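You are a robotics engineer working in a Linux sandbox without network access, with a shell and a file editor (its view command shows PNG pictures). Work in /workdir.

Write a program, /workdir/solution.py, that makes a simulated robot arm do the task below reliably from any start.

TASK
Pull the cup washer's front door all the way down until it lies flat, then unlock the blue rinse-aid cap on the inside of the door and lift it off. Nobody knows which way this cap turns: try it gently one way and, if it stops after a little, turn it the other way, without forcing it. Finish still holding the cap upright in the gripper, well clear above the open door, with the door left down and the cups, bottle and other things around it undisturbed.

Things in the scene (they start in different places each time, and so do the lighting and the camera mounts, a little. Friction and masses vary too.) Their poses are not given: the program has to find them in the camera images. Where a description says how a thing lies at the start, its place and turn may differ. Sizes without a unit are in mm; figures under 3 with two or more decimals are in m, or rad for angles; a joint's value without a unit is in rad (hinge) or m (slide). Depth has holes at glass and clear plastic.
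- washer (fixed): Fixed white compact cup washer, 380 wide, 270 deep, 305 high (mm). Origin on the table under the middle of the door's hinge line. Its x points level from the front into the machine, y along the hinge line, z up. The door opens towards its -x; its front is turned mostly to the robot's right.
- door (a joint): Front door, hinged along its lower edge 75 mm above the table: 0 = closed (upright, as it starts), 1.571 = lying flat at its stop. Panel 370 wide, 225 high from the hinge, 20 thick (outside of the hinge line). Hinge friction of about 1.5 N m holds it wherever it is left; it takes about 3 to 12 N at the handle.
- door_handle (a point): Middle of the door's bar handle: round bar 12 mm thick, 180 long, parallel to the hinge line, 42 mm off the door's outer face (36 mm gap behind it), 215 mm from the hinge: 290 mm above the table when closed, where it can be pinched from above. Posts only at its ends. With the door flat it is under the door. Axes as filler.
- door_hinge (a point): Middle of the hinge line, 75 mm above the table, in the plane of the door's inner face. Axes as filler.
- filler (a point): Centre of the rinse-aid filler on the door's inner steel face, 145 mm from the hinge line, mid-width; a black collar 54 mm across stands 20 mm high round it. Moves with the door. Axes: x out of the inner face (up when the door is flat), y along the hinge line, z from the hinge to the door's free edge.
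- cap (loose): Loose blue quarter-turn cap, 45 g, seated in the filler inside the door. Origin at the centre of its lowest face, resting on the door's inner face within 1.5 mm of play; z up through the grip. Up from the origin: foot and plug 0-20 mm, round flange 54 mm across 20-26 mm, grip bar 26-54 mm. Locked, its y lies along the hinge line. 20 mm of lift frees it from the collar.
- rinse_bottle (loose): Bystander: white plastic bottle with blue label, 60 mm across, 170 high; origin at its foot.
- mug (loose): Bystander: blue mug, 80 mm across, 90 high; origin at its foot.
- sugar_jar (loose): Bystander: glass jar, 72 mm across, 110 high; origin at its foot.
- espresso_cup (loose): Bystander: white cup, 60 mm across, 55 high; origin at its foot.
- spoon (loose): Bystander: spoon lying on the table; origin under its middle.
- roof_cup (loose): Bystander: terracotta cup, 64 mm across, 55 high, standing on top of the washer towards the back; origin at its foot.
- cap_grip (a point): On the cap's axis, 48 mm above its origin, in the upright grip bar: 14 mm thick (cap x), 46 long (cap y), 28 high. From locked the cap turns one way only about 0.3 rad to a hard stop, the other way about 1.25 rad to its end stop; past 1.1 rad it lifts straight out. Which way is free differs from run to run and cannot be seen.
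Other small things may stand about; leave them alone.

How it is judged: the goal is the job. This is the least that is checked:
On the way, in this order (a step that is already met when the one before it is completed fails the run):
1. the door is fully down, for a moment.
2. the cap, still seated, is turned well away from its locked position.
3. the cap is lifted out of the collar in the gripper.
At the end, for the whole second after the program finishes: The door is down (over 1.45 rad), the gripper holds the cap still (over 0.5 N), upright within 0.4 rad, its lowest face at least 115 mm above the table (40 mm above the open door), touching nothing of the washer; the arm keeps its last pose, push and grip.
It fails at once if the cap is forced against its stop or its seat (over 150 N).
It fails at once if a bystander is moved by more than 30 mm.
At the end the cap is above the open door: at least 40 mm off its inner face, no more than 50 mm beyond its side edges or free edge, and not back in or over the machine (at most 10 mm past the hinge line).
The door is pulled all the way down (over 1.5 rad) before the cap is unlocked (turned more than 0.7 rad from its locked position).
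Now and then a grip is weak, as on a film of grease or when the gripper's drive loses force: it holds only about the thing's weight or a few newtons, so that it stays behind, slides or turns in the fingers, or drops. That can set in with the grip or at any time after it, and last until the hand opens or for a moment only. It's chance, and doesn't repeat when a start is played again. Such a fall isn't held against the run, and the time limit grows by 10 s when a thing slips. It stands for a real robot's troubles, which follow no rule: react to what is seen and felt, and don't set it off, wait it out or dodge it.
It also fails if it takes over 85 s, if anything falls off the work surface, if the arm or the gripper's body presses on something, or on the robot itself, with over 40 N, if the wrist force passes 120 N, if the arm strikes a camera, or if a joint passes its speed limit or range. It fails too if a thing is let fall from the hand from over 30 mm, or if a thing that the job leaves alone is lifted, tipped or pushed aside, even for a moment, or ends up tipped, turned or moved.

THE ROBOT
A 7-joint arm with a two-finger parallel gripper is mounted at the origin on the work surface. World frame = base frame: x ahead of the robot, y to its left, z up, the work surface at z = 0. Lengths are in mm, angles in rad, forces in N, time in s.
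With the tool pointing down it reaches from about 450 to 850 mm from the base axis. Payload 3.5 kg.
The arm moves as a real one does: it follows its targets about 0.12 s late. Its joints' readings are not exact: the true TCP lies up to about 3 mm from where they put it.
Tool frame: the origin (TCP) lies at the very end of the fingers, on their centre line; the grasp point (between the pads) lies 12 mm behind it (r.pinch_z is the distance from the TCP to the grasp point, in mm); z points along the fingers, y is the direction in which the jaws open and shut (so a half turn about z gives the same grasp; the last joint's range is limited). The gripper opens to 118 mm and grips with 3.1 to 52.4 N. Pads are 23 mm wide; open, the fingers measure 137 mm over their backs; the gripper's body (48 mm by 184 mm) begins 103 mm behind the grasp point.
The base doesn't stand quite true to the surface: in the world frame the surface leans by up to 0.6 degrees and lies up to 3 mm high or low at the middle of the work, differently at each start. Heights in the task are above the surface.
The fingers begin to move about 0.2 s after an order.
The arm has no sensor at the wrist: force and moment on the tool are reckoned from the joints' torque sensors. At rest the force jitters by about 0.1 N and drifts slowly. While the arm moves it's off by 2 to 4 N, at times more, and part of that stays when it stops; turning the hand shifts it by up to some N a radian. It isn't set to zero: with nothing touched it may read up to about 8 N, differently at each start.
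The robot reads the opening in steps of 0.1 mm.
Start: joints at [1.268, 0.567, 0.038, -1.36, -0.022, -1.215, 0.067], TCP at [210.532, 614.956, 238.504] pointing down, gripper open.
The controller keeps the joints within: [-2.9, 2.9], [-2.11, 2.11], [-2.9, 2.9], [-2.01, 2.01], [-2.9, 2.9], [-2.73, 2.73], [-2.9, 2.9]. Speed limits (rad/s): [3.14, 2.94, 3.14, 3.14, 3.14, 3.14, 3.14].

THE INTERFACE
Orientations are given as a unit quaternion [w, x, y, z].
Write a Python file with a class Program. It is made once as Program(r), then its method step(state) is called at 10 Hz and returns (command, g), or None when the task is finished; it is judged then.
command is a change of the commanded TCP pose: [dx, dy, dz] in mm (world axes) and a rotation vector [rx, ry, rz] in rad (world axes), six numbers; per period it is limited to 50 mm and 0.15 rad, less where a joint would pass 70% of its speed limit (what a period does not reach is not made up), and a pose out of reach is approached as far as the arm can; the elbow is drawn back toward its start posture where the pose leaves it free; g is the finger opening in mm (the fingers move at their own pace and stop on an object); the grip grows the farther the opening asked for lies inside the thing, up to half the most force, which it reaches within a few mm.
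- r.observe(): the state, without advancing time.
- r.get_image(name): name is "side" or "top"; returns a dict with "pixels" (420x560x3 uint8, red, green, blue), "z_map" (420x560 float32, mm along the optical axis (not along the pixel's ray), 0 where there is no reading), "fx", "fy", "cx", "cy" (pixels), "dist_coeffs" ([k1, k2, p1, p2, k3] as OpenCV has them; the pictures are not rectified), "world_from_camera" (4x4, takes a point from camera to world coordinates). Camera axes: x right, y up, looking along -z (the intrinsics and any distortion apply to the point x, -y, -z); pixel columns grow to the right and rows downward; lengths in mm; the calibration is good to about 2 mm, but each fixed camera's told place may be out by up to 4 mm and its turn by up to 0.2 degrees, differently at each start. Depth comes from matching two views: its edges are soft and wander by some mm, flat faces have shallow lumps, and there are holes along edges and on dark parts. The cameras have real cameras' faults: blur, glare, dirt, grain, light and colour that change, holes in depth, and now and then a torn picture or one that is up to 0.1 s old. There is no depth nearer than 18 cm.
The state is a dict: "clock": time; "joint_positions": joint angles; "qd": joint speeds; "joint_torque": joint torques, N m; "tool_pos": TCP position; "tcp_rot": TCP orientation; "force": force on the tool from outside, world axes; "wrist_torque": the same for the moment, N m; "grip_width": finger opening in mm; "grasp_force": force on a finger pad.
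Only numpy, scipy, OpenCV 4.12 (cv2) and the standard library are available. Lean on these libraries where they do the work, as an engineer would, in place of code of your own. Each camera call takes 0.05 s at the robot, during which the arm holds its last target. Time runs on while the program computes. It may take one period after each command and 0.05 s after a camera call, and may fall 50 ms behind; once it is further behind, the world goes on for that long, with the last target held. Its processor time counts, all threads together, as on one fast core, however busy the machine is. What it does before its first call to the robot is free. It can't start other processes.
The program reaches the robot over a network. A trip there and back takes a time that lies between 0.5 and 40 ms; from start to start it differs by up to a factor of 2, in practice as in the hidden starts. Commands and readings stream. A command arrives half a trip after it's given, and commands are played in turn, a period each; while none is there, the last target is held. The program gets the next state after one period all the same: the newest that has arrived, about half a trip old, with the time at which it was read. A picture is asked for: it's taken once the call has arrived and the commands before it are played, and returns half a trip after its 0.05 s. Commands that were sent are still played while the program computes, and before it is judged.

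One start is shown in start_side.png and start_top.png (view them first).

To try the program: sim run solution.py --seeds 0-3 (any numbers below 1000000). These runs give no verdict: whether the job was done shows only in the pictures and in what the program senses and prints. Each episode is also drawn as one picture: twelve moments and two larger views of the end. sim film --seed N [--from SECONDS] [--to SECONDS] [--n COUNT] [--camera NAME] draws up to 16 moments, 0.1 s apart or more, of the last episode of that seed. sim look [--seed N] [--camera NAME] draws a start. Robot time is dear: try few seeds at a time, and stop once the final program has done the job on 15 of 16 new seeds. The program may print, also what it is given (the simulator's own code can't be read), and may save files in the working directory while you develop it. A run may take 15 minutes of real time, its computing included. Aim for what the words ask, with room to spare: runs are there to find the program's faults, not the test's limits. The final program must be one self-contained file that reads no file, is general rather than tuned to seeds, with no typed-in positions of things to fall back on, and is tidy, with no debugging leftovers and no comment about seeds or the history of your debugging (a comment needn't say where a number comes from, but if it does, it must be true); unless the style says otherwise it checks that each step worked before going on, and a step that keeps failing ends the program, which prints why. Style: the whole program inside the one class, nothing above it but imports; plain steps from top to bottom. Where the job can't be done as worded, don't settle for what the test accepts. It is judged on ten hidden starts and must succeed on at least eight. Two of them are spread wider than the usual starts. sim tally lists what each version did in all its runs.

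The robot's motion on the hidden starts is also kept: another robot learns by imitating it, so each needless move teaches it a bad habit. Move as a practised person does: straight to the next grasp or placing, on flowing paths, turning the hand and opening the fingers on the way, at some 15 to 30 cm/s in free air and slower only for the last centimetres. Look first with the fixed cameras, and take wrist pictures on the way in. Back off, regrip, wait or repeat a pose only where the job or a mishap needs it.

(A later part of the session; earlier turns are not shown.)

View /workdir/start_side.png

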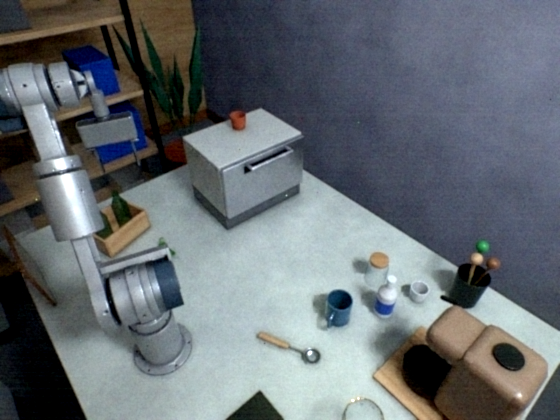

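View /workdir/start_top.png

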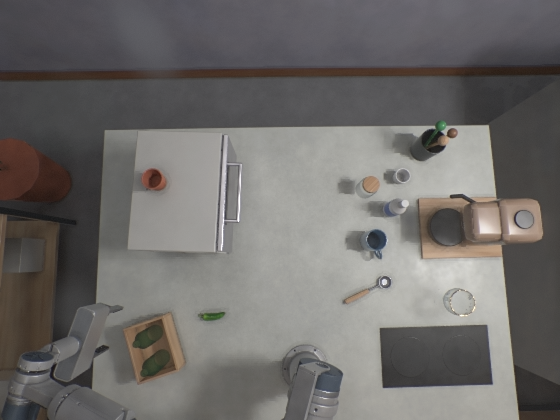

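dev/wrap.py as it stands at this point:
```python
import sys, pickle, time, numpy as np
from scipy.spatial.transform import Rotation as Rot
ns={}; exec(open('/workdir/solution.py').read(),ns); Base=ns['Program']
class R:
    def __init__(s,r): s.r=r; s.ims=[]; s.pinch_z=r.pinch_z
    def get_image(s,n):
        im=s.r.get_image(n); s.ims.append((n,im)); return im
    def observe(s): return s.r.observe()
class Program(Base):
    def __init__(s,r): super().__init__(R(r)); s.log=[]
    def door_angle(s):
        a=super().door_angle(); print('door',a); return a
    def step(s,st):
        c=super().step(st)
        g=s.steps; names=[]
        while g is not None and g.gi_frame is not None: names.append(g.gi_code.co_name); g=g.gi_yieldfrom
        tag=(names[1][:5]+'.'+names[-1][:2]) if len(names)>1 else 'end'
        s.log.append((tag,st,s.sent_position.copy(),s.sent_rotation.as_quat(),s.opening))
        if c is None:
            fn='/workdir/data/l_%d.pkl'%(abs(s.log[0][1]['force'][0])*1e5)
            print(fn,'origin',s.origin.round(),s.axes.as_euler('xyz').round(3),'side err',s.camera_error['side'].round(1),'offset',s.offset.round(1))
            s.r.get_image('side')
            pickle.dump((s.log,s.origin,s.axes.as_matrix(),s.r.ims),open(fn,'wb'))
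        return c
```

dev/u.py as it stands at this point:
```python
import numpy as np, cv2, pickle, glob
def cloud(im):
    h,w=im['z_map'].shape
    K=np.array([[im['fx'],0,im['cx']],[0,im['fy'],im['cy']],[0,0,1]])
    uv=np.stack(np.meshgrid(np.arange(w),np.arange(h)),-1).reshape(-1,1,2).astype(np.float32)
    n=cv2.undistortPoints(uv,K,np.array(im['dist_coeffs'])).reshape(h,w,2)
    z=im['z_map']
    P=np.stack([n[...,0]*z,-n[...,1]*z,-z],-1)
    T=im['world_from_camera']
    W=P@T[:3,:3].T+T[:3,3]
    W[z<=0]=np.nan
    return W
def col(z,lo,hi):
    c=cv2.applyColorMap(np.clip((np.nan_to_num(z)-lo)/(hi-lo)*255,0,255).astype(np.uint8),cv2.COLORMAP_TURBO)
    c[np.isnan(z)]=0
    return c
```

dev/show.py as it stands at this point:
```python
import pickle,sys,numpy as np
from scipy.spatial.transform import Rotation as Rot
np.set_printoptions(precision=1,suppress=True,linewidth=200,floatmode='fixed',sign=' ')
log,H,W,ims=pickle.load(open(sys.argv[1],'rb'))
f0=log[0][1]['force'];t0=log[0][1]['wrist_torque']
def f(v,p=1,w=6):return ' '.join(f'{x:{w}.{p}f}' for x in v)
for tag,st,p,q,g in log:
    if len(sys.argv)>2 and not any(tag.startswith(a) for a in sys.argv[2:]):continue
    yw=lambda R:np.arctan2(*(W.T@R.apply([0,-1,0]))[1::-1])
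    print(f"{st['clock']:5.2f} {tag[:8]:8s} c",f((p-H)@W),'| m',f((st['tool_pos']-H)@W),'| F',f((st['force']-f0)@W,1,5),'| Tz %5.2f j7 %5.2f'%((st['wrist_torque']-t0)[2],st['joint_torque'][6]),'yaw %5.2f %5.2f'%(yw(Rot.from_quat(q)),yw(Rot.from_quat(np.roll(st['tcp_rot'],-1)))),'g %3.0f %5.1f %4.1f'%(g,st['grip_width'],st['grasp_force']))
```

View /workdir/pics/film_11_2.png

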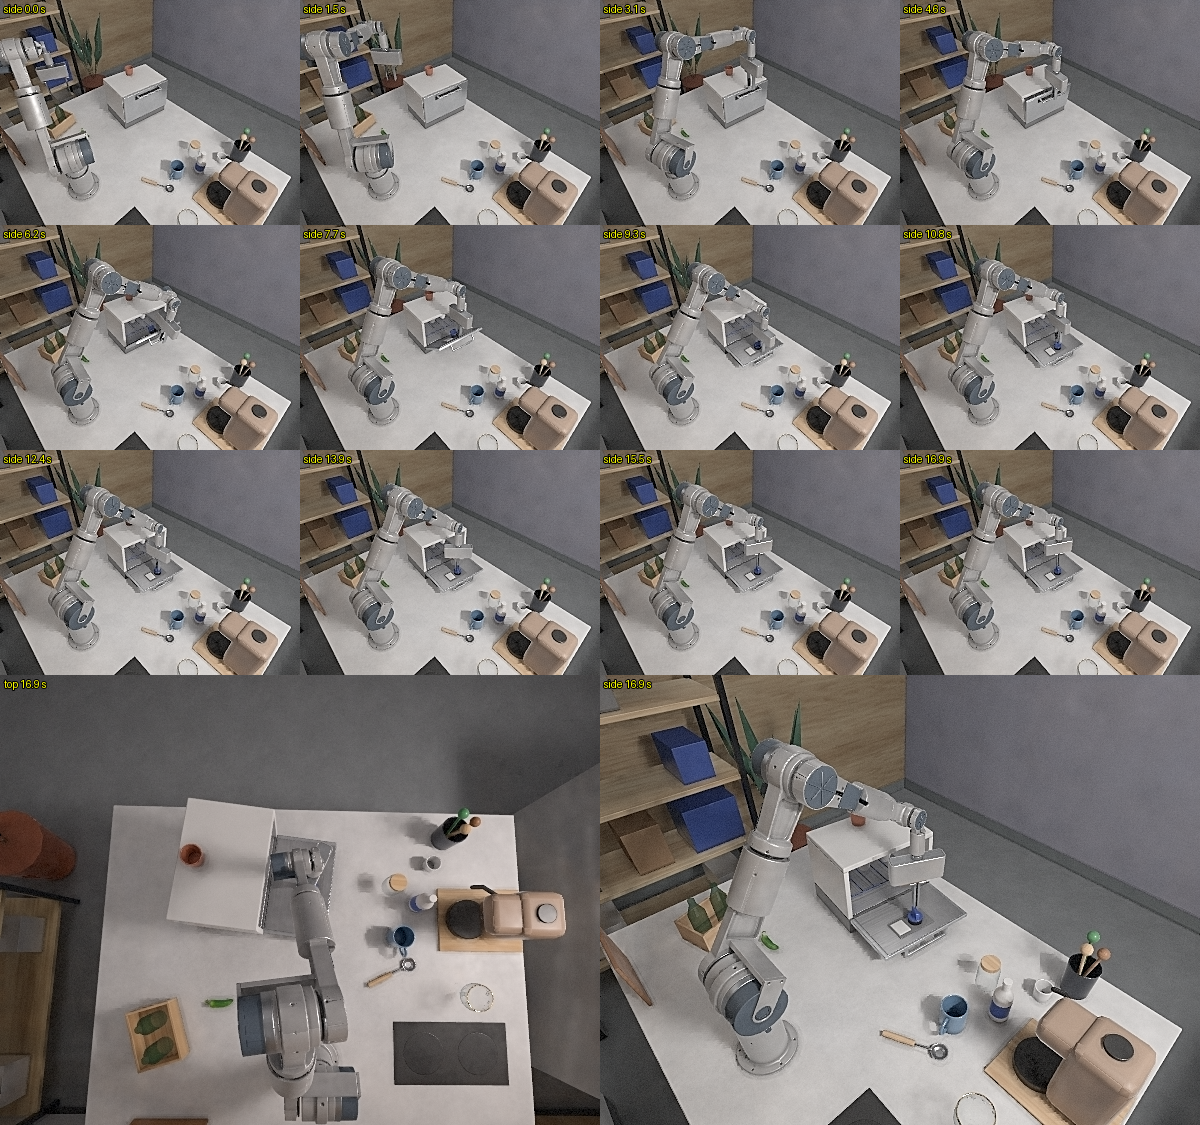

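```bash
cd /workdir; cat > dev/drop.py <<'E'
import sys, numpy as np
sys.path.insert(0,'/workdir/dev')
import wrap
class Program(wrap.Program):
    def unlock_cap(s):
        yield from super().unlock_cap()
    def lift_cap(s):
        seat=s.eased(); h=[30,50,70][int(abs(s.log[0][1]['force'][0])*1e5)%3]; print('drop',h)
        yield from s.glide([(s.raised(seat,20),50),(s.raised(seat,h),130)])
        yield from s.hold(4); s.r.get_image('side')
        s.opening=14.4
        yield from s.hold(8); s.r.get_image('side'); s.opening=40
        yield from s.glide([(s.raised(seat,100),150),(s.raised(seat,120)+[-170,0,0,0,0],200)])
        yield from s.hold(3); s.r.get_image('top'); s.r.get_image('side')
E
cat > dev/v4.py <<'E'
from u import *
import sys
def proj(im,P):
    T=im['world_from_camera']; c=(P-T[:3,3])@T[:3,:3]*[1,-1,-1]
    K=np.array([[im['fx'],0,im['cx']],[0,im['fy'],im['cy']],[0,0,1]])
    return cv2.projectPoints(c.reshape(-1,3),np.zeros(3),np.zeros(3),K,np.array(im['dist_coeffs']))[0].reshape(P.shape[:-1]+(2,))
rows=[]
for f in sys.argv[1:]:
    log,H,W,ims=pickle.load(open(f,'rb')); c=[]
    for k,(n,im) in enumerate(ims[-5:-1]):
        u,v=proj(im,H+W@[-145,0,50]).astype(int)
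        sl=np.s_[v-25:v+25,u-25:u+25]
        c+=[im['pixels'][sl][...,::-1]]
        if k>1:c+=[col(cloud(im)[sl][...,2]-H[2],-10,90)]
    rows.append(cv2.resize(np.hstack(c),None,fx=5,fy=5,interpolation=cv2.INTER_NEAREST))
cv2.imwrite('../pics/a.png',np.vstack(rows))
E
rm data/l_*; sim run dev/drop.py --seeds 4-9 | grep -v drawn; cd dev; ls ../data/l_*; python3 v4.py ../data/l_*
```

View /workdir/pics/a.png

```text
seed 4: ran (20.85 s)
  peaks (forces smoothed over 0.04 s; joint_speed as a share of its limit): {'wrist_N': 37.51, 'joint_speed': 0.26}
  printed:
    door 0.71
    door 1.57
    The cap stopped at +0.31 rad; turning it the other way.
    drop 30
    Done: the door is down and the cap is held above it.
    /workdir/data/l_583578.pkl origin [594. 101.  76.] [0.006 0.005 1.139] side err [ 7.3 -1.3 -1.2] offset [ 3.8 -0.6  1.5]
seed 5: ran (20.85 s)
  peaks (forces smoothed over 0.04 s; joint_speed as a share of its limit): {'wrist_N': 36.75, 'joint_speed': 0.28}
  printed:
    door 0.73
    door 1.58
    The cap stopped at +0.34 rad; turning it the other way.
    drop 30
    Done: the door is down and the cap is held above it.
    /workdir/data/l_15894.pkl origin [548. 140.  72.] [ 0.004 -0.008  1.274] side err [ 4.5 -0.   1.8] offset [-0.5 -0.   2.5]
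seed 6: ran (21.02 s)
  peaks (forces smoothed over 0.04 s; joint_speed as a share of its limit): {'wrist_N': 35.98, 'joint_speed': 0.2}
  printed:
    door 0.72
    door 1.57
    The cap stopped at +0.29 rad; turning it the other way.
    drop 70
    Done: the door is down and the cap is held above it.
    /workdir/data/l_74765.pkl origin [663. 106.  74.] [0.006 0.003 1.332] side err [ 2.6 -2.4  5.1] offset [ 0.5 -1.2  2.1]
seed 7: ran (19.22 s)
  peaks (forces smoothed over 0.04 s; joint_speed as a share of its limit): {'wrist_N': 33.43, 'joint_speed': 0.32}
  printed:
    door 0.73
    door 1.57
    drop 30
    Done: the door is down and the cap is held above it.
    /workdir/data/l_112656.pkl origin [491. 183.  73.] [-0.002 -0.008  1.237] side err [7.  1.2 1.2] offset [1.8 0.6 3.4]
seed 8: ran (20.41 s)
  peaks (forces smoothed over 0.04 s; joint_speed as a share of its limit): {'wrist_N': 36.33, 'joint_speed': 0.2}
  printed:
    door 0.72
    door 1.57
    The cap stopped at +0.29 rad; turning it the other way.
    drop 70
    Done: the door is down and the cap is held above it.
    /workdir/data/l_55853.pkl origin [604. 342.  76.] [ 4.00e-03 -1.00e-03  1.58e+00] side err [-1.   1.7 -5.2] offset [ 0.9  0.9 -0.9]
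seed 9: ran (29.27 s)
  peaks (forces smoothed over 0.04 s; joint_speed as a share of its limit): {'wrist_N': 45.84, 'joint_speed': 0.23}
  printed:
    door 0.74
    door 1.57
    The cap stopped at +1.09 rad; turning it the other way.
    The cap stopped at -0.31 rad; turning it the other way.
    The cap stopped at +1.04 rad; turning it the other way.
    The cap stopped at -0.22 rad; turning it the other way.
    The cap stopped at +1.05 rad; turning it the other way.
    The cap stopped at -0.21 rad; turning it the other way.
    The cap stopped at +0.45 rad; turning it the other way.
    The cap stopped at -0.31 rad; turning it the other way.
    Stopped: the cap would not turn either way
    /workdir/data/l_146000.pkl origin [515.  68.  77.] [0.007 0.004 1.563] side err [ 4.2  7.6 -4.8] offset [-1.8  3.8 -1.7]
6 run
../data/l_112656.pkl
../data/l_146000.pkl
../data/l_15894.pkl
../data/l_55853.pkl
../data/l_583578.pkl
../data/l_74765.pkl
```

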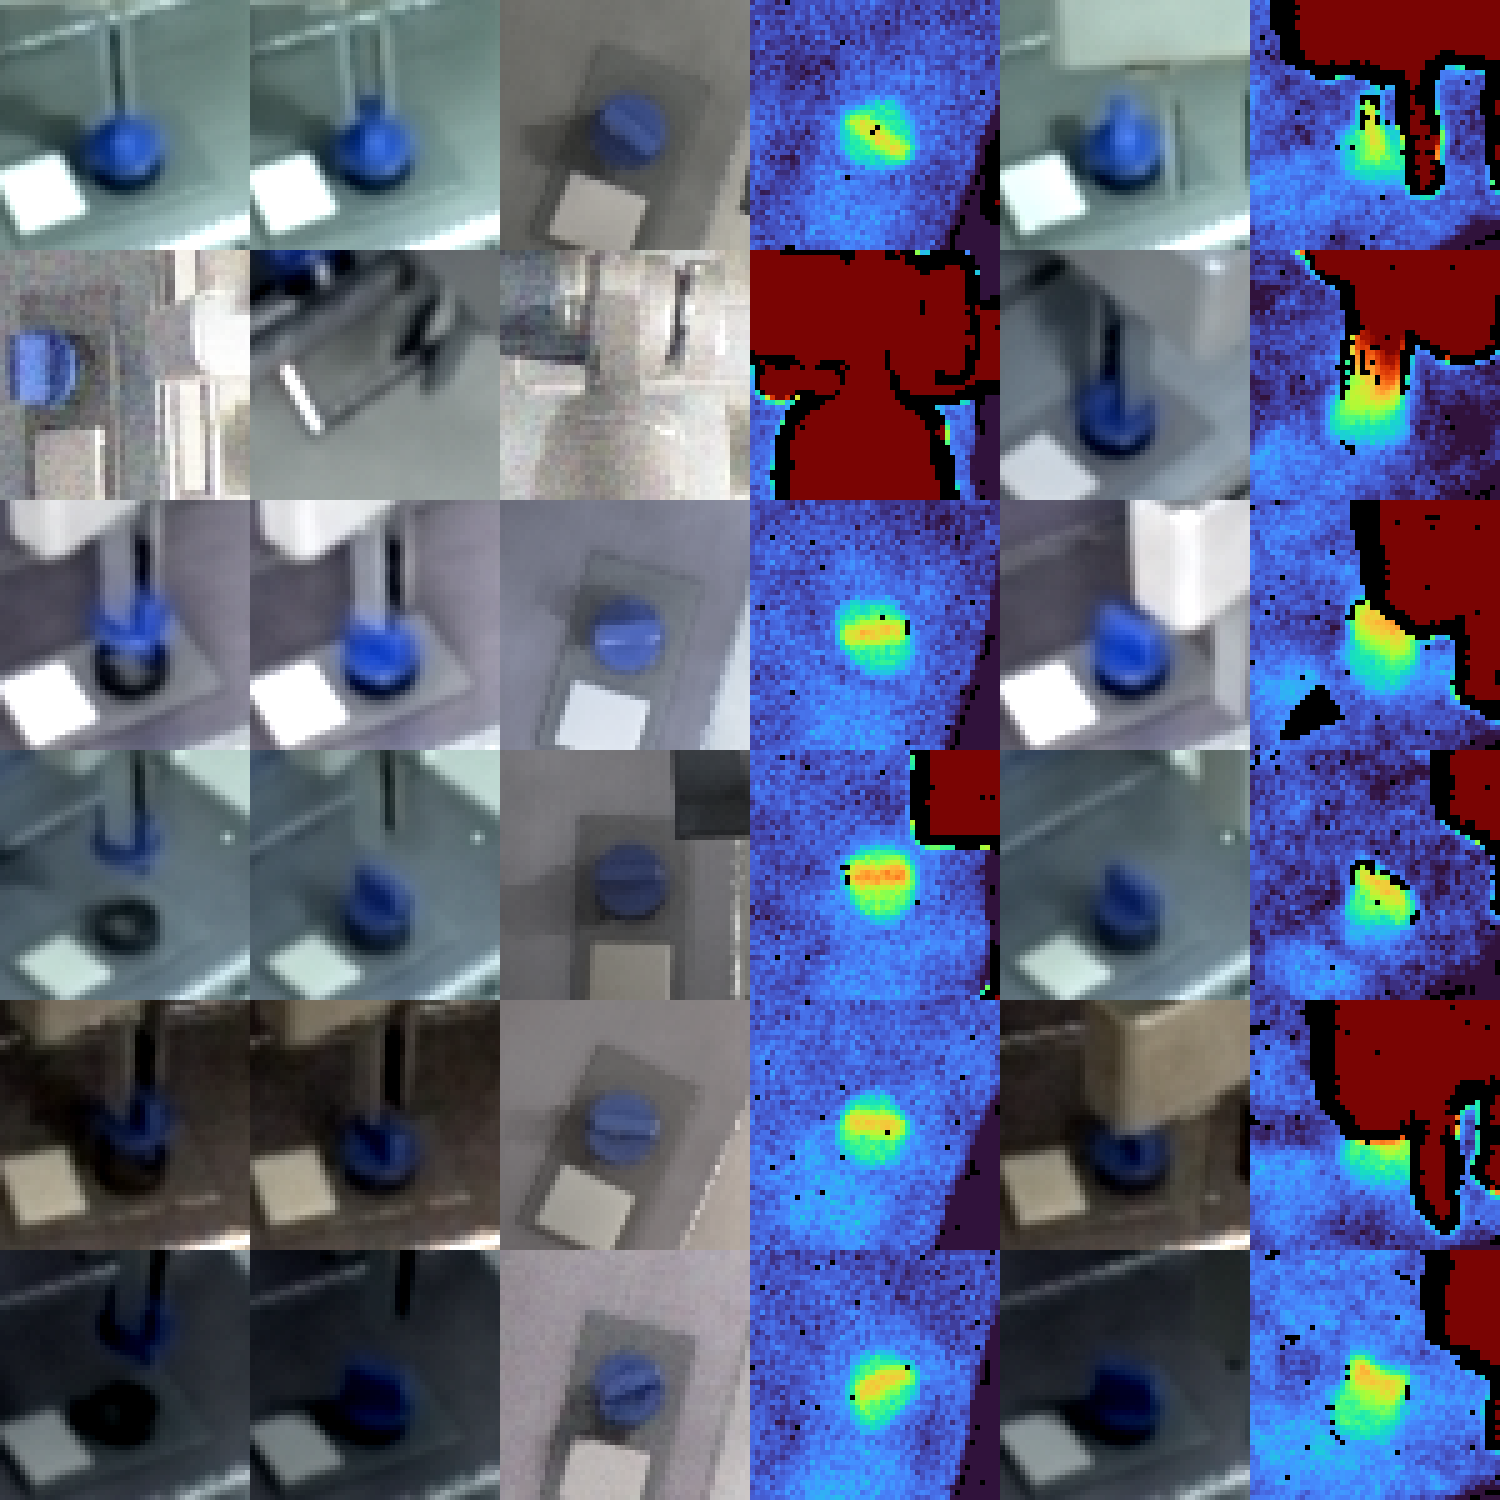

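```bash
cd /workdir; python3 dev/show.py data/l_146000.pkl unl | head -62; echo; python3 dev/show.py data/l_112656.pkl unl lift | head -45
```

```text
11.36 unloc.tu c -146.8    3.7   31.3 | m -146.7    3.6   32.1 | F  -2.3   3.4  -1.1 | Tz  0.53 j7  0.07 yaw  0.07 -0.00 g   0  13.9 26.1
11.60 unloc.tu c -146.7    3.7   31.3 | m -146.6    3.5   32.1 | F  -3.4   4.2   5.3 | Tz  0.54 j7  0.00 yaw  0.14  0.01 g   0  13.9 26.1
11.70 unloc.tu c -146.6    3.3   31.3 | m -146.3    2.3   31.8 | F  -2.0   6.8  35.1 | Tz  0.47 j7  0.01 yaw  0.21  0.05 g   0  13.9 26.2
11.80 unloc.tu c -146.6    2.9   31.3 | m -146.8    2.1   31.9 | F  -3.3   5.5  30.6 | Tz  0.40 j7 -0.10 yaw  0.24  0.12 g   0  13.9 26.2
11.90 unloc.tu c -146.7    2.7   31.3 | m -146.8    2.1   31.9 | F  -6.2   6.6  31.3 | Tz  0.58 j7  0.05 yaw  0.27  0.18 g   0  13.9 26.2
12.00 unloc.tu c -146.7    2.5   31.3 | m -146.8    2.0   31.8 | F  -4.9   7.8  34.3 | Tz  0.47 j7  0.09 yaw  0.30  0.22 g   0  13.9 26.2
12.10 unloc.tu c -146.8    2.3   31.3 | m -146.9    2.0   31.8 | F  -4.3  10.2  36.6 | Tz  0.47 j7  0.08 yaw  0.33  0.26 g   0  13.9 26.2
12.20 unloc.tu c -146.8    2.2   31.3 | m -146.9    2.0   31.8 | F  -2.4  10.5  38.9 | Tz  0.27 j7 -0.22 yaw  0.36  0.29 g   0  13.9 26.2
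12.30 unloc.tu c -146.8    2.2   31.3 | m -146.9    2.0   31.8 | F  -1.8  10.8  39.3 | Tz  0.19 j7 -0.28 yaw  0.39  0.32 g   0  13.9 26.2
12.40 unloc.tu c -146.8    2.1   31.3 | m -146.9    2.0   31.8 | F  -1.9  11.7  40.3 | Tz  0.23 j7 -0.25 yaw  0.42  0.35 g   0  13.9 26.2
12.50 unloc.tu c -146.8    2.1   31.3 | m -146.9    2.1   31.8 | F  -2.8  12.5  41.5 | Tz  0.31 j7 -0.16 yaw  0.45  0.38 g   0  13.9 26.2
12.60 unloc.tu c -146.9    2.1   31.3 | m -146.9    2.1   31.8 | F  -2.6  11.4  40.9 | Tz  0.24 j7 -0.16 yaw  0.48  0.41 g   0  13.9 26.3
12.70 unloc.tu c -146.9    2.1   31.3 | m -146.9    2.1   31.8 | F  -2.9  11.2  41.8 | Tz  0.25 j7 -0.21 yaw  0.55  0.44 g   0  13.9 26.3
12.80 unloc.tu c -146.9    2.1   31.3 | m -147.0    2.2   31.8 | F  -2.3  13.5  41.6 | Tz  0.26 j7 -0.30 yaw  0.62  0.47 g   0  13.9 26.3
12.90 unloc.tu c -146.9    2.2   31.3 | m -147.0    2.3   31.8 | F  -4.0  11.3  41.4 | Tz  0.35 j7 -0.18 yaw  0.69  0.53 g   0  13.9 26.2
13.00 unloc.tu c -146.9    2.2   31.3 | m -146.8    2.3   31.9 | F  -3.3  10.2  38.9 | Tz  0.27 j7 -0.25 yaw  0.76  0.60 g   0  13.9 26.2
13.10 unloc.tu c -146.9    2.3   31.3 | m -146.8    2.4   31.9 | F  -2.5   8.9  38.5 | Tz  0.18 j7 -0.33 yaw  0.83  0.67 g   0  13.9 26.2
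13.20 unloc.tu c -146.8    2.4   31.3 | m -146.7    2.5   31.9 | F  -3.7   9.1  37.1 | Tz  0.27 j7 -0.27 yaw  0.90  0.74 g   0  13.9 26.2
13.30 unloc.tu c -146.8    2.4   31.3 | m -146.6    2.6   31.9 | F  -3.7   8.5  36.3 | Tz  0.26 j7 -0.33 yaw  0.97  0.81 g   0  13.9 26.2
13.40 unloc.tu c -146.7    2.5   31.3 | m -146.5    2.7   31.9 | F  -2.2   9.4  36.4 | Tz  0.07 j7 -0.46 yaw  1.04  0.88 g   0  13.9 26.2
13.50 unloc.tu c -146.6    2.6   31.3 | m -146.5    2.8   31.9 | F  -2.0   7.7  37.4 | Tz  0.06 j7 -0.46 yaw  1.11  0.95 g   0  13.9 26.2
13.60 unloc.tu c -146.6    2.7   31.3 | m -146.4    2.9   31.9 | F  -1.3   8.3  36.6 | Tz -0.03 j7 -0.55 yaw  1.18  1.02 g   0  13.9 26.2
13.70 unloc.tu c -146.5    2.7   31.3 | m -146.3    2.9   31.9 | F  -0.7   6.6  36.6 | Tz -0.06 j7 -0.62 yaw  1.02  1.09 g   0  13.9 26.3
13.80 unloc.tu c -146.4    2.8   31.3 | m -146.2    3.0   31.9 | F  -4.3   7.6  34.4 | Tz  0.07 j7  0.51 yaw  0.95  1.13 g   0  13.9 26.2
13.90 unloc.tu c -146.1    2.9   31.3 | m -145.6    3.1   32.0 | F  -0.6  -0.3  19.8 | Tz  0.15 j7  0.69 yaw  0.88  1.07 g   0  13.9 26.2
14.00 unloc.tu c -146.1    3.3   31.3 | m -146.1    4.1   32.0 | F  -1.1   0.5  20.1 | Tz  0.20 j7  0.77 yaw  0.81  0.98 g   0  13.9 26.2
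14.10 unloc.tu c -146.1    3.5   31.3 | m -146.1    4.1   31.9 | F  -2.0   0.5  21.3 | Tz  0.27 j7  0.75 yaw  0.74  0.91 g   0  13.9 26.2
14.20 unloc.tu c -146.1    3.7   31.3 | m -146.0    4.2   31.9 | F  -0.9  -0.5  19.4 | Tz  0.21 j7  0.78 yaw  0.67  0.84 g   0  13.9 26.2
14.30 unloc.tu c -146.1    3.9   31.3 | m -146.0    4.3   31.9 | F  -1.5  -1.0  20.2 | Tz  0.27 j7  0.79 yaw  0.60  0.77 g   0  13.9 26.2
14.40 unloc.tu c -146.1    4.0   31.3 | m -146.1    4.3   31.9 | F  -3.5  -0.6  21.4 | Tz  0.49 j7  1.03 yaw  0.53  0.70 g   0  13.9 26.2
14.50 unloc.tu c -146.1    4.1   31.3 | m -146.2    4.2   31.9 | F  -3.3   0.6  21.9 | Tz  0.47 j7  1.07 yaw  0.46  0.63 g   0  13.9 26.2
14.60 unloc.tu c -146.2    4.1   31.3 | m -146.3    4.1   31.9 | F  -2.1   0.9  22.6 | Tz  0.39 j7  0.97 yaw  0.39  0.56 g   0  13.9 26.2
14.70 unloc.tu c -146.2    4.0   31.3 | m -146.4    3.8   31.9 | F  -2.9   1.2  23.6 | Tz  0.48 j7  1.01 yaw  0.32  0.49 g   0  13.9 26.2
14.80 unloc.tu c -146.3    3.8   31.3 | m -146.6    3.5   31.9 | F  -1.4   3.5  22.6 | Tz  0.41 j7  0.94 yaw  0.25  0.42 g   0  13.9 26.2
14.90 unloc.tu c -146.4    3.6   31.3 | m -146.7    3.2   31.9 | F  -1.1   2.2  23.5 | Tz  0.37 j7  0.91 yaw  0.18  0.35 g   0  13.9 26.2
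15.00 unloc.tu c -146.6    3.5   31.3 | m -146.9    3.1   31.9 | F  -2.1   2.3  24.2 | Tz  0.47 j7  1.04 yaw  0.11  0.28 g   0  13.9 26.2
15.10 unloc.tu c -146.7    3.3   31.3 | m -147.0    3.0   31.9 | F  -0.6   2.3  23.7 | Tz  0.37 j7  0.90 yaw  0.04  0.21 g   0  13.9 26.2
15.20 unloc.tu c -146.9    3.2   31.3 | m -147.2    2.8   31.9 | F  -2.1   2.5  25.5 | Tz  0.50 j7  1.04 yaw -0.03  0.14 g   0  13.9 26.2
15.30 unloc.tu c -147.0    3.0   31.3 | m -147.4    2.7   31.8 | F  -1.8   3.2  22.7 | Tz  0.54 j7  1.06 yaw -0.10  0.07 g   0  13.9 26.2
15.40 unloc.tu c -147.2    2.9   31.3 | m -147.6    2.6   31.8 | F  -2.4   3.3  23.8 | Tz  0.59 j7  1.10 yaw -0.17  0.00 g   0  13.9 26.2
15.50 unloc.tu c -147.4    2.8   31.3 | m -147.9    2.5   31.8 | F  -3.4   3.5  24.7 | Tz  0.69 j7  1.25 yaw -0.24 -0.07 g   0  13.9 26.2
15.60 unloc.tu c -147.6    2.7   31.3 | m -148.0    2.5   31.8 | F  -2.0   3.2  24.6 | Tz  0.57 j7  1.09 yaw -0.27 -0.14 g   0  13.9 26.2
15.70 unloc.tu c -147.8    2.6   31.3 | m -148.2    2.4   31.8 | F  -1.9   3.2  26.8 | Tz  0.58 j7  1.07 yaw -0.30 -0.20 g   0  13.9 26.2
15.80 unloc.tu c -147.8    2.5   31.3 | m -147.9    2.2   31.8 | F   1.3   3.3  27.5 | Tz  0.58 j7  1.02 yaw -0.33 -0.25 g   0  13.9 26.2
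15.90 unloc.tu c -147.7    2.3   31.3 | m -147.5    2.0   31.8 | F   1.8   2.7  26.8 | Tz  0.62 j7  1.12 yaw -0.36 -0.28 g   0  13.9 26.2
16.00 unloc.tu c -147.6    2.2   31.3 | m -147.4    1.9   31.8 | F   1.6   3.9  27.7 | Tz  1.01 j7  1.50 yaw -0.24 -0.31 g   0  13.9 26.4
16.10 unloc.tu c -147.6    2.1   31.3 | m -147.5    1.9   31.7 | F   2.0   5.3  29.4 | Tz  1.11 j7  0.46 yaw -0.17 -0.32 g   0  13.9 26.4
16.20 unloc.tu c -147.6    2.0   31.3 | m -147.6    1.8   31.7 | F   1.3  14.3  41.7 | Tz  0.48 j7 -0.03 yaw -0.10 -0.26 g   0  13.9 26.2
16.30 unloc.tu c -147.7    2.0   31.3 | m -147.9    2.0   31.7 | F  -1.1  14.3  36.8 | Tz  0.52 j7  0.01 yaw -0.03 -0.18 g   0  13.9 26.2
16.40 unloc.tu c -147.7    2.0   31.3 | m -147.7    2.0   31.7 | F  -3.7   9.6  34.1 | Tz  0.57 j7  0.12 yaw  0.04 -0.11 g   0  13.9 26.2
16.50 unloc.tu c -147.7    2.0   31.3 | m -147.7    2.0   31.7 | F  -2.7   9.9  33.8 | Tz  0.52 j7 -0.01 yaw  0.11 -0.04 g   0  13.9 26.2
16.60 unloc.tu c -147.6    2.0   31.3 | m -147.6    2.0   31.7 | F  -3.6   9.3  32.6 | Tz  0.55 j7  0.02 yaw  0.18  0.03 g   0  13.9 26.2
16.70 unloc.tu c -147.6    2.0   31.3 | m -147.5    2.0   31.7 | F  -2.3   9.3  34.6 | Tz  0.44 j7 -0.08 yaw  0.25  0.10 g   0  13.9 26.2
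16.80 unloc.tu c -147.5    2.0   31.3 | m -147.4    2.1   31.7 | F  -3.1   9.4  35.1 | Tz  0.50 j7 -0.05 yaw  0.28  0.17 g   0  13.9 26.2
16.90 unloc.tu c -147.4    2.1   31.3 | m -147.3    2.1   31.8 | F  -3.1   7.9  34.0 | Tz  0.39 j7 -0.07 yaw  0.31  0.24 g   0  13.9 26.2
17.00 unloc.tu c -147.4    2.1   31.3 | m -147.2    2.1   31.8 | F  -3.3   8.9  34.3 | Tz  0.45 j7 -0.03 yaw  0.34  0.28 g   0  13.9 26.2
17.10 unloc.tu c -147.3    2.1   31.3 | m -147.2    2.2   31.8 | F  -3.2   8.7  34.6 | Tz  0.44 j7 -0.04 yaw  0.37  0.31 g   0  13.9 26.2
17.20 unloc.tu c -147.3    2.1   31.3 | m -147.1    2.2   31.8 | F  -2.4   8.7  34.1 | Tz  0.33 j7 -0.10 yaw  0.40  0.34 g   0  13.9 26.2
17.30 unloc.tu c -147.2    2.1   31.3 | m -147.1    2.2   31.8 | F  -2.7   8.4  34.5 | Tz  0.33 j7 -0.12 yaw  0.43  0.37 g   0  13.9 26.2
17.40 unloc.tu c -147.2    2.2   31.3 | m -147.0    2.2   31.8 | F  -2.5   7.9  35.5 | Tz  0.29 j7 -0.14 yaw  0.46  0.40 g   0  13.9 26.2
17.50 unloc.tu c -147.1    2.2   31.3 | m -147.0    2.2   31.8 | F  -2.5   7.9  36.9 | Tz  0.28 j7 -0.17 yaw  0.49  0.43 g   0  13.9 26.2
17.60 unloc.tu c -147.1    2.2   31.3 | m -147.0    2.3   31.8 | F  -2.5   8.5  37.1 | Tz  0.28 j7 -0.17 yaw  0.56  0.46 g   0  13.9 26.2

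10.88 unloc.tu c -143.1    0.5   36.4 | m -142.9    0.4   37.3 | F  -2.7   0.7   4.6 | Tz -0.35 j7 -0.78 yaw  0.07 -0.00 g   0  13.9 26.2
11.13 unloc.tu c -143.0    0.5   36.4 | m -142.7    0.4   37.2 | F  -2.8   0.5   0.5 | Tz -0.37 j7 -0.88 yaw  0.14  0.01 g   0  14.0  1.7
11.23 unloc.tu c -142.7    0.7   36.4 | m -142.1    1.2   34.9 | F  -3.0   0.3  -0.0 | Tz -0.39 j7 -0.95 yaw  0.21  0.05 g   0  14.0  1.5
11.33 unloc.tu c -142.5    1.0   36.4 | m -142.1    1.6   34.0 | F  -4.5  -2.3   0.4 | Tz -0.55 j7 -1.08 yaw  0.24  0.11 g   0  14.0  1.5
11.43 unloc.tu c -142.3    1.2   36.4 | m -141.8    1.7   34.2 | F  -5.2  -2.6   0.3 | Tz -0.58 j7 -1.03 yaw  0.27  0.18 g   0  14.0  1.5
11.53 unloc.tu c -142.1    1.4   36.4 | m -141.5    1.9   34.4 | F  -4.0  -3.6  -0.6 | Tz -0.59 j7 -1.08 yaw  0.30  0.22 g   0  14.0  1.5
11.63 unloc.tu c -142.0    1.5   36.4 | m -141.9    1.8   34.9 | F  -4.7  -3.6   0.5 | Tz -0.61 j7 -1.01 yaw  0.33  0.26 g   0  14.0  1.5
11.73 unloc.tu c -142.0    1.6   36.4 | m -141.8    1.7   35.8 | F  -4.3  -2.8   0.1 | Tz -0.55 j7 -1.02 yaw  0.36  0.29 g   0  14.0  1.5
11.83 unloc.tu c -141.8    1.6   36.4 | m -141.6    1.7   36.4 | F  -3.6  -1.6  -1.0 | Tz -0.44 j7 -0.93 yaw  0.39  0.32 g   0  14.0  1.5
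11.93 unloc.tu c -141.7    1.6   36.4 | m -141.5    1.7   36.8 | F  -3.6  -0.9  -0.9 | Tz -0.40 j7 -0.93 yaw  0.42  0.35 g   0  14.0  1.5
12.03 unloc.tu c -141.7    1.6   36.4 | m -141.5    1.6   37.0 | F  -3.2  -2.1  -1.4 | Tz -0.45 j7 -0.91 yaw  0.45  0.38 g   0  14.0  1.5
12.13 unloc.tu c -141.6    1.6   36.4 | m -141.4    1.6   37.1 | F  -2.9  -2.3  -0.8 | Tz -0.44 j7 -0.93 yaw  0.48  0.41 g   0  14.0  1.5
12.23 unloc.tu c -141.5    1.6   36.4 | m -141.4    1.6   37.1 | F  -3.5  -3.4  -1.0 | Tz -0.52 j7 -0.98 yaw  0.55  0.44 g   0  14.0  1.5
12.33 unloc.tu c -141.5    1.6   36.4 | m -141.4    1.5   37.1 | F  -3.2  -2.3  -0.0 | Tz -0.44 j7 -0.94 yaw  0.62  0.47 g   0  14.0  1.5
12.43 unloc.tu c -141.5    1.6   36.4 | m -141.5    1.5   37.0 | F  -3.1  -0.3   0.0 | Tz -0.29 j7 -0.74 yaw  0.69  0.53 g   0  14.0  1.5
12.53 unloc.tu c -141.4    1.6   36.4 | m -141.3    1.5   37.1 | F  -2.9  -0.6   0.2 | Tz -0.29 j7 -0.80 yaw  0.76  0.60 g   0  14.0  1.5
12.63 unloc.tu c -141.4    1.5   36.4 | m -141.3    1.5   37.2 | F  -0.7  -1.0   0.3 | Tz -0.25 j7 -0.78 yaw  0.83  0.67 g   0  14.0  1.5
12.73 unloc.tu c -141.4    1.5   36.4 | m -141.3    1.4   37.2 | F  -0.1  -0.9   1.0 | Tz -0.23 j7 -0.77 yaw  0.90  0.74 g   0  14.0  1.5
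12.83 unloc.tu c -141.3    1.4   36.4 | m -141.2    1.3   37.2 | F  -1.1  -1.6  -0.0 | Tz -0.26 j7 -0.75 yaw  0.97  0.81 g   0  14.0  1.5
12.93 unloc.tu c -141.3    1.4   36.4 | m -141.2    1.3   37.2 | F  -1.0  -0.5   1.0 | Tz -0.18 j7 -0.72 yaw  1.04  0.88 g   0  14.0  1.5
13.03 unloc.tu c -141.2    1.3   36.4 | m -141.2    1.2   37.2 | F  -1.2   0.1   0.9 | Tz -0.11 j7 -0.63 yaw  1.11  0.95 g   0  14.0  1.5
13.13 unloc.tu c -141.2    1.3   36.4 | m -141.1    1.2   37.2 | F  -2.3  -0.5   1.5 | Tz -0.13 j7 -0.66 yaw  1.18  1.02 g   0  14.0  1.5
13.23 unloc.tu c -141.2    1.2   36.4 | m -141.0    1.1   37.2 | F  -1.5  -1.2   0.0 | Tz -0.16 j7 -0.67 yaw  1.21  1.09 g   0  14.0  1.5
13.33 unloc.tu c -141.1    1.2   36.4 | m -140.9    1.1   37.2 | F  -2.2  -0.6   0.3 | Tz -0.08 j7 -0.58 yaw  1.24  1.15 g   0  14.0  1.5
13.43 unloc.tu c -141.0    1.2   36.4 | m -140.8    1.1   37.3 | F  -1.4  -1.0   0.7 | Tz -0.12 j7 -0.52 yaw  1.24  1.20 g   0  14.0  1.5
13.53 lift_.gl c -141.0    1.2   37.4 | m -140.8    0.9   37.3 | F  -1.5  -1.5   1.4 | Tz -0.12 j7 -0.53 yaw  1.24  1.23 g   0  14.0  1.5
13.63 lift_.gl c -141.0    1.1   39.9 | m -140.7    0.9   37.3 | F  -1.3  -1.5   1.1 | Tz -0.12 j7 -0.50 yaw  1.24  1.24 g   0  14.0  1.5
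13.73 lift_.gl c -141.0    1.1   43.9 | m -140.8    0.7   37.6 | F  -1.5  -0.9   0.5 | Tz -0.10 j7 -0.46 yaw  1.24  1.24 g   0  14.0  1.5
13.83 lift_.gl c -141.0    1.1   48.9 | m -141.0    0.5   38.9 | F  -0.7  -1.4   1.0 | Tz -0.12 j7  0.17 yaw  1.24  1.24 g   0  14.0  1.5
13.93 lift_.gl c -140.9    1.1   54.9 | m -141.7    2.9   41.3 | F  -1.5  -1.3  -1.0 | Tz -0.09 j7  0.35 yaw  1.24  1.24 g   0  14.6  1.5
14.03 lift_.gl c -140.9    1.1   60.4 | m -141.8    3.2   46.2 | F  -0.0  -2.2  -1.1 | Tz -0.20 j7  0.25 yaw  1.24  1.24 g   0  14.5  1.5
14.13 lift_.gl c -140.9    1.1   64.4 | m -141.5    2.1   52.7 | F  -2.2  -1.1  -1.6 | Tz -0.09 j7  0.35 yaw  1.24  1.24 g   0  14.0  1.5
14.23 lift_.gl c -140.9    1.1   66.4 | m -141.0    1.6   58.9 | F  -3.0   0.8   0.1 | Tz  0.04 j7  0.46 yaw  1.24  1.24 g   0   6.8  0.0
14.33 lift_.ho c -140.9    1.1   66.4 | m -140.7    1.4   63.6 | F  -2.3  -0.2   1.1 | Tz -0.04 j7  0.37 yaw  1.24  1.24 g   0   0.8  0.0
14.43 lift_.ho c -140.9    1.1   66.4 | m -140.5    1.2   66.4 | F  -2.5  -0.4  -0.1 | Tz -0.05 j7  0.39 yaw  1.24  1.24 g   0   0.5  0.0
14.53 lift_.ho c -140.9    1.1   66.4 | m -140.5    1.2   67.1 | F  -2.3  -0.2  -0.3 | Tz -0.03 j7  0.37 yaw  1.24  1.24 g   0   0.5  0.0
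14.63 lift_.ho c -140.9    1.1   66.4 | m -140.5    1.2   67.1 | F  -2.5  -0.1  -0.6 | Tz -0.02 j7  0.38 yaw  1.24  1.24 g   0   0.5  0.0
14.73 lift_.ho c -140.9    1.1   66.4 | m -140.6    1.2   67.2 | F  -2.6  -0.2  -0.7 | Tz -0.03 j7  0.34 yaw  1.24  1.24 g  14   0.5  0.0
14.91 lift_.ho c -140.9    1.1   66.4 | m -140.6    1.1   67.2 | F  -2.8  -0.5  -0.6 | Tz -0.04 j7  0.41 yaw  1.24  1.24 g  14   0.5  0.0
15.01 lift_.ho c -140.9    1.1   66.4 | m -140.6    1.0   67.2 | F  -2.8  -0.4  -0.7 | Tz -0.04 j7  0.40 yaw  1.24  1.24 g  14   0.5  0.0
15.11 lift_.ho c -140.9    1.1   66.4 | m -140.6    1.0   67.3 | F  -2.9  -0.4  -0.7 | Tz -0.04 j7  0.32 yaw  1.24  1.24 g  14   9.0  0.0
15.21 lift_.ho c -140.9    1.1   66.4 | m -140.6    1.0   67.3 | F  -2.8  -0.4  -0.8 | Tz -0.04 j7  0.35 yaw  1.24  1.24 g  14  13.8  0.0
15.31 lift_.ho c -140.9    1.1   66.4 | m -140.6    1.0   67.3 | F  -2.7  -0.5  -0.7 | Tz -0.04 j7  0.34 yaw  1.24  1.24 g  14  14.4  0.0
15.41 lift_.ho c -140.9    1.1   66.4 | m -140.6    1.0   67.3 | F  -2.9  -0.4  -0.7 | Tz -0.04 j7  0.36 yaw  1.24  1.24 g  14  14.4  0.0
15.51 lift_.ho c -140.9    1.1   66.4 | m -140.6    1.0   67.3 | F  -2.9  -0.4  -0.7 | Tz -0.04 j7  0.39 yaw  1.24  1.24 g  14  14.4  0.0
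Exception ignored on flushing sys.stdout:
BrokenPipeError: [Errno 32] Broken pipe
```

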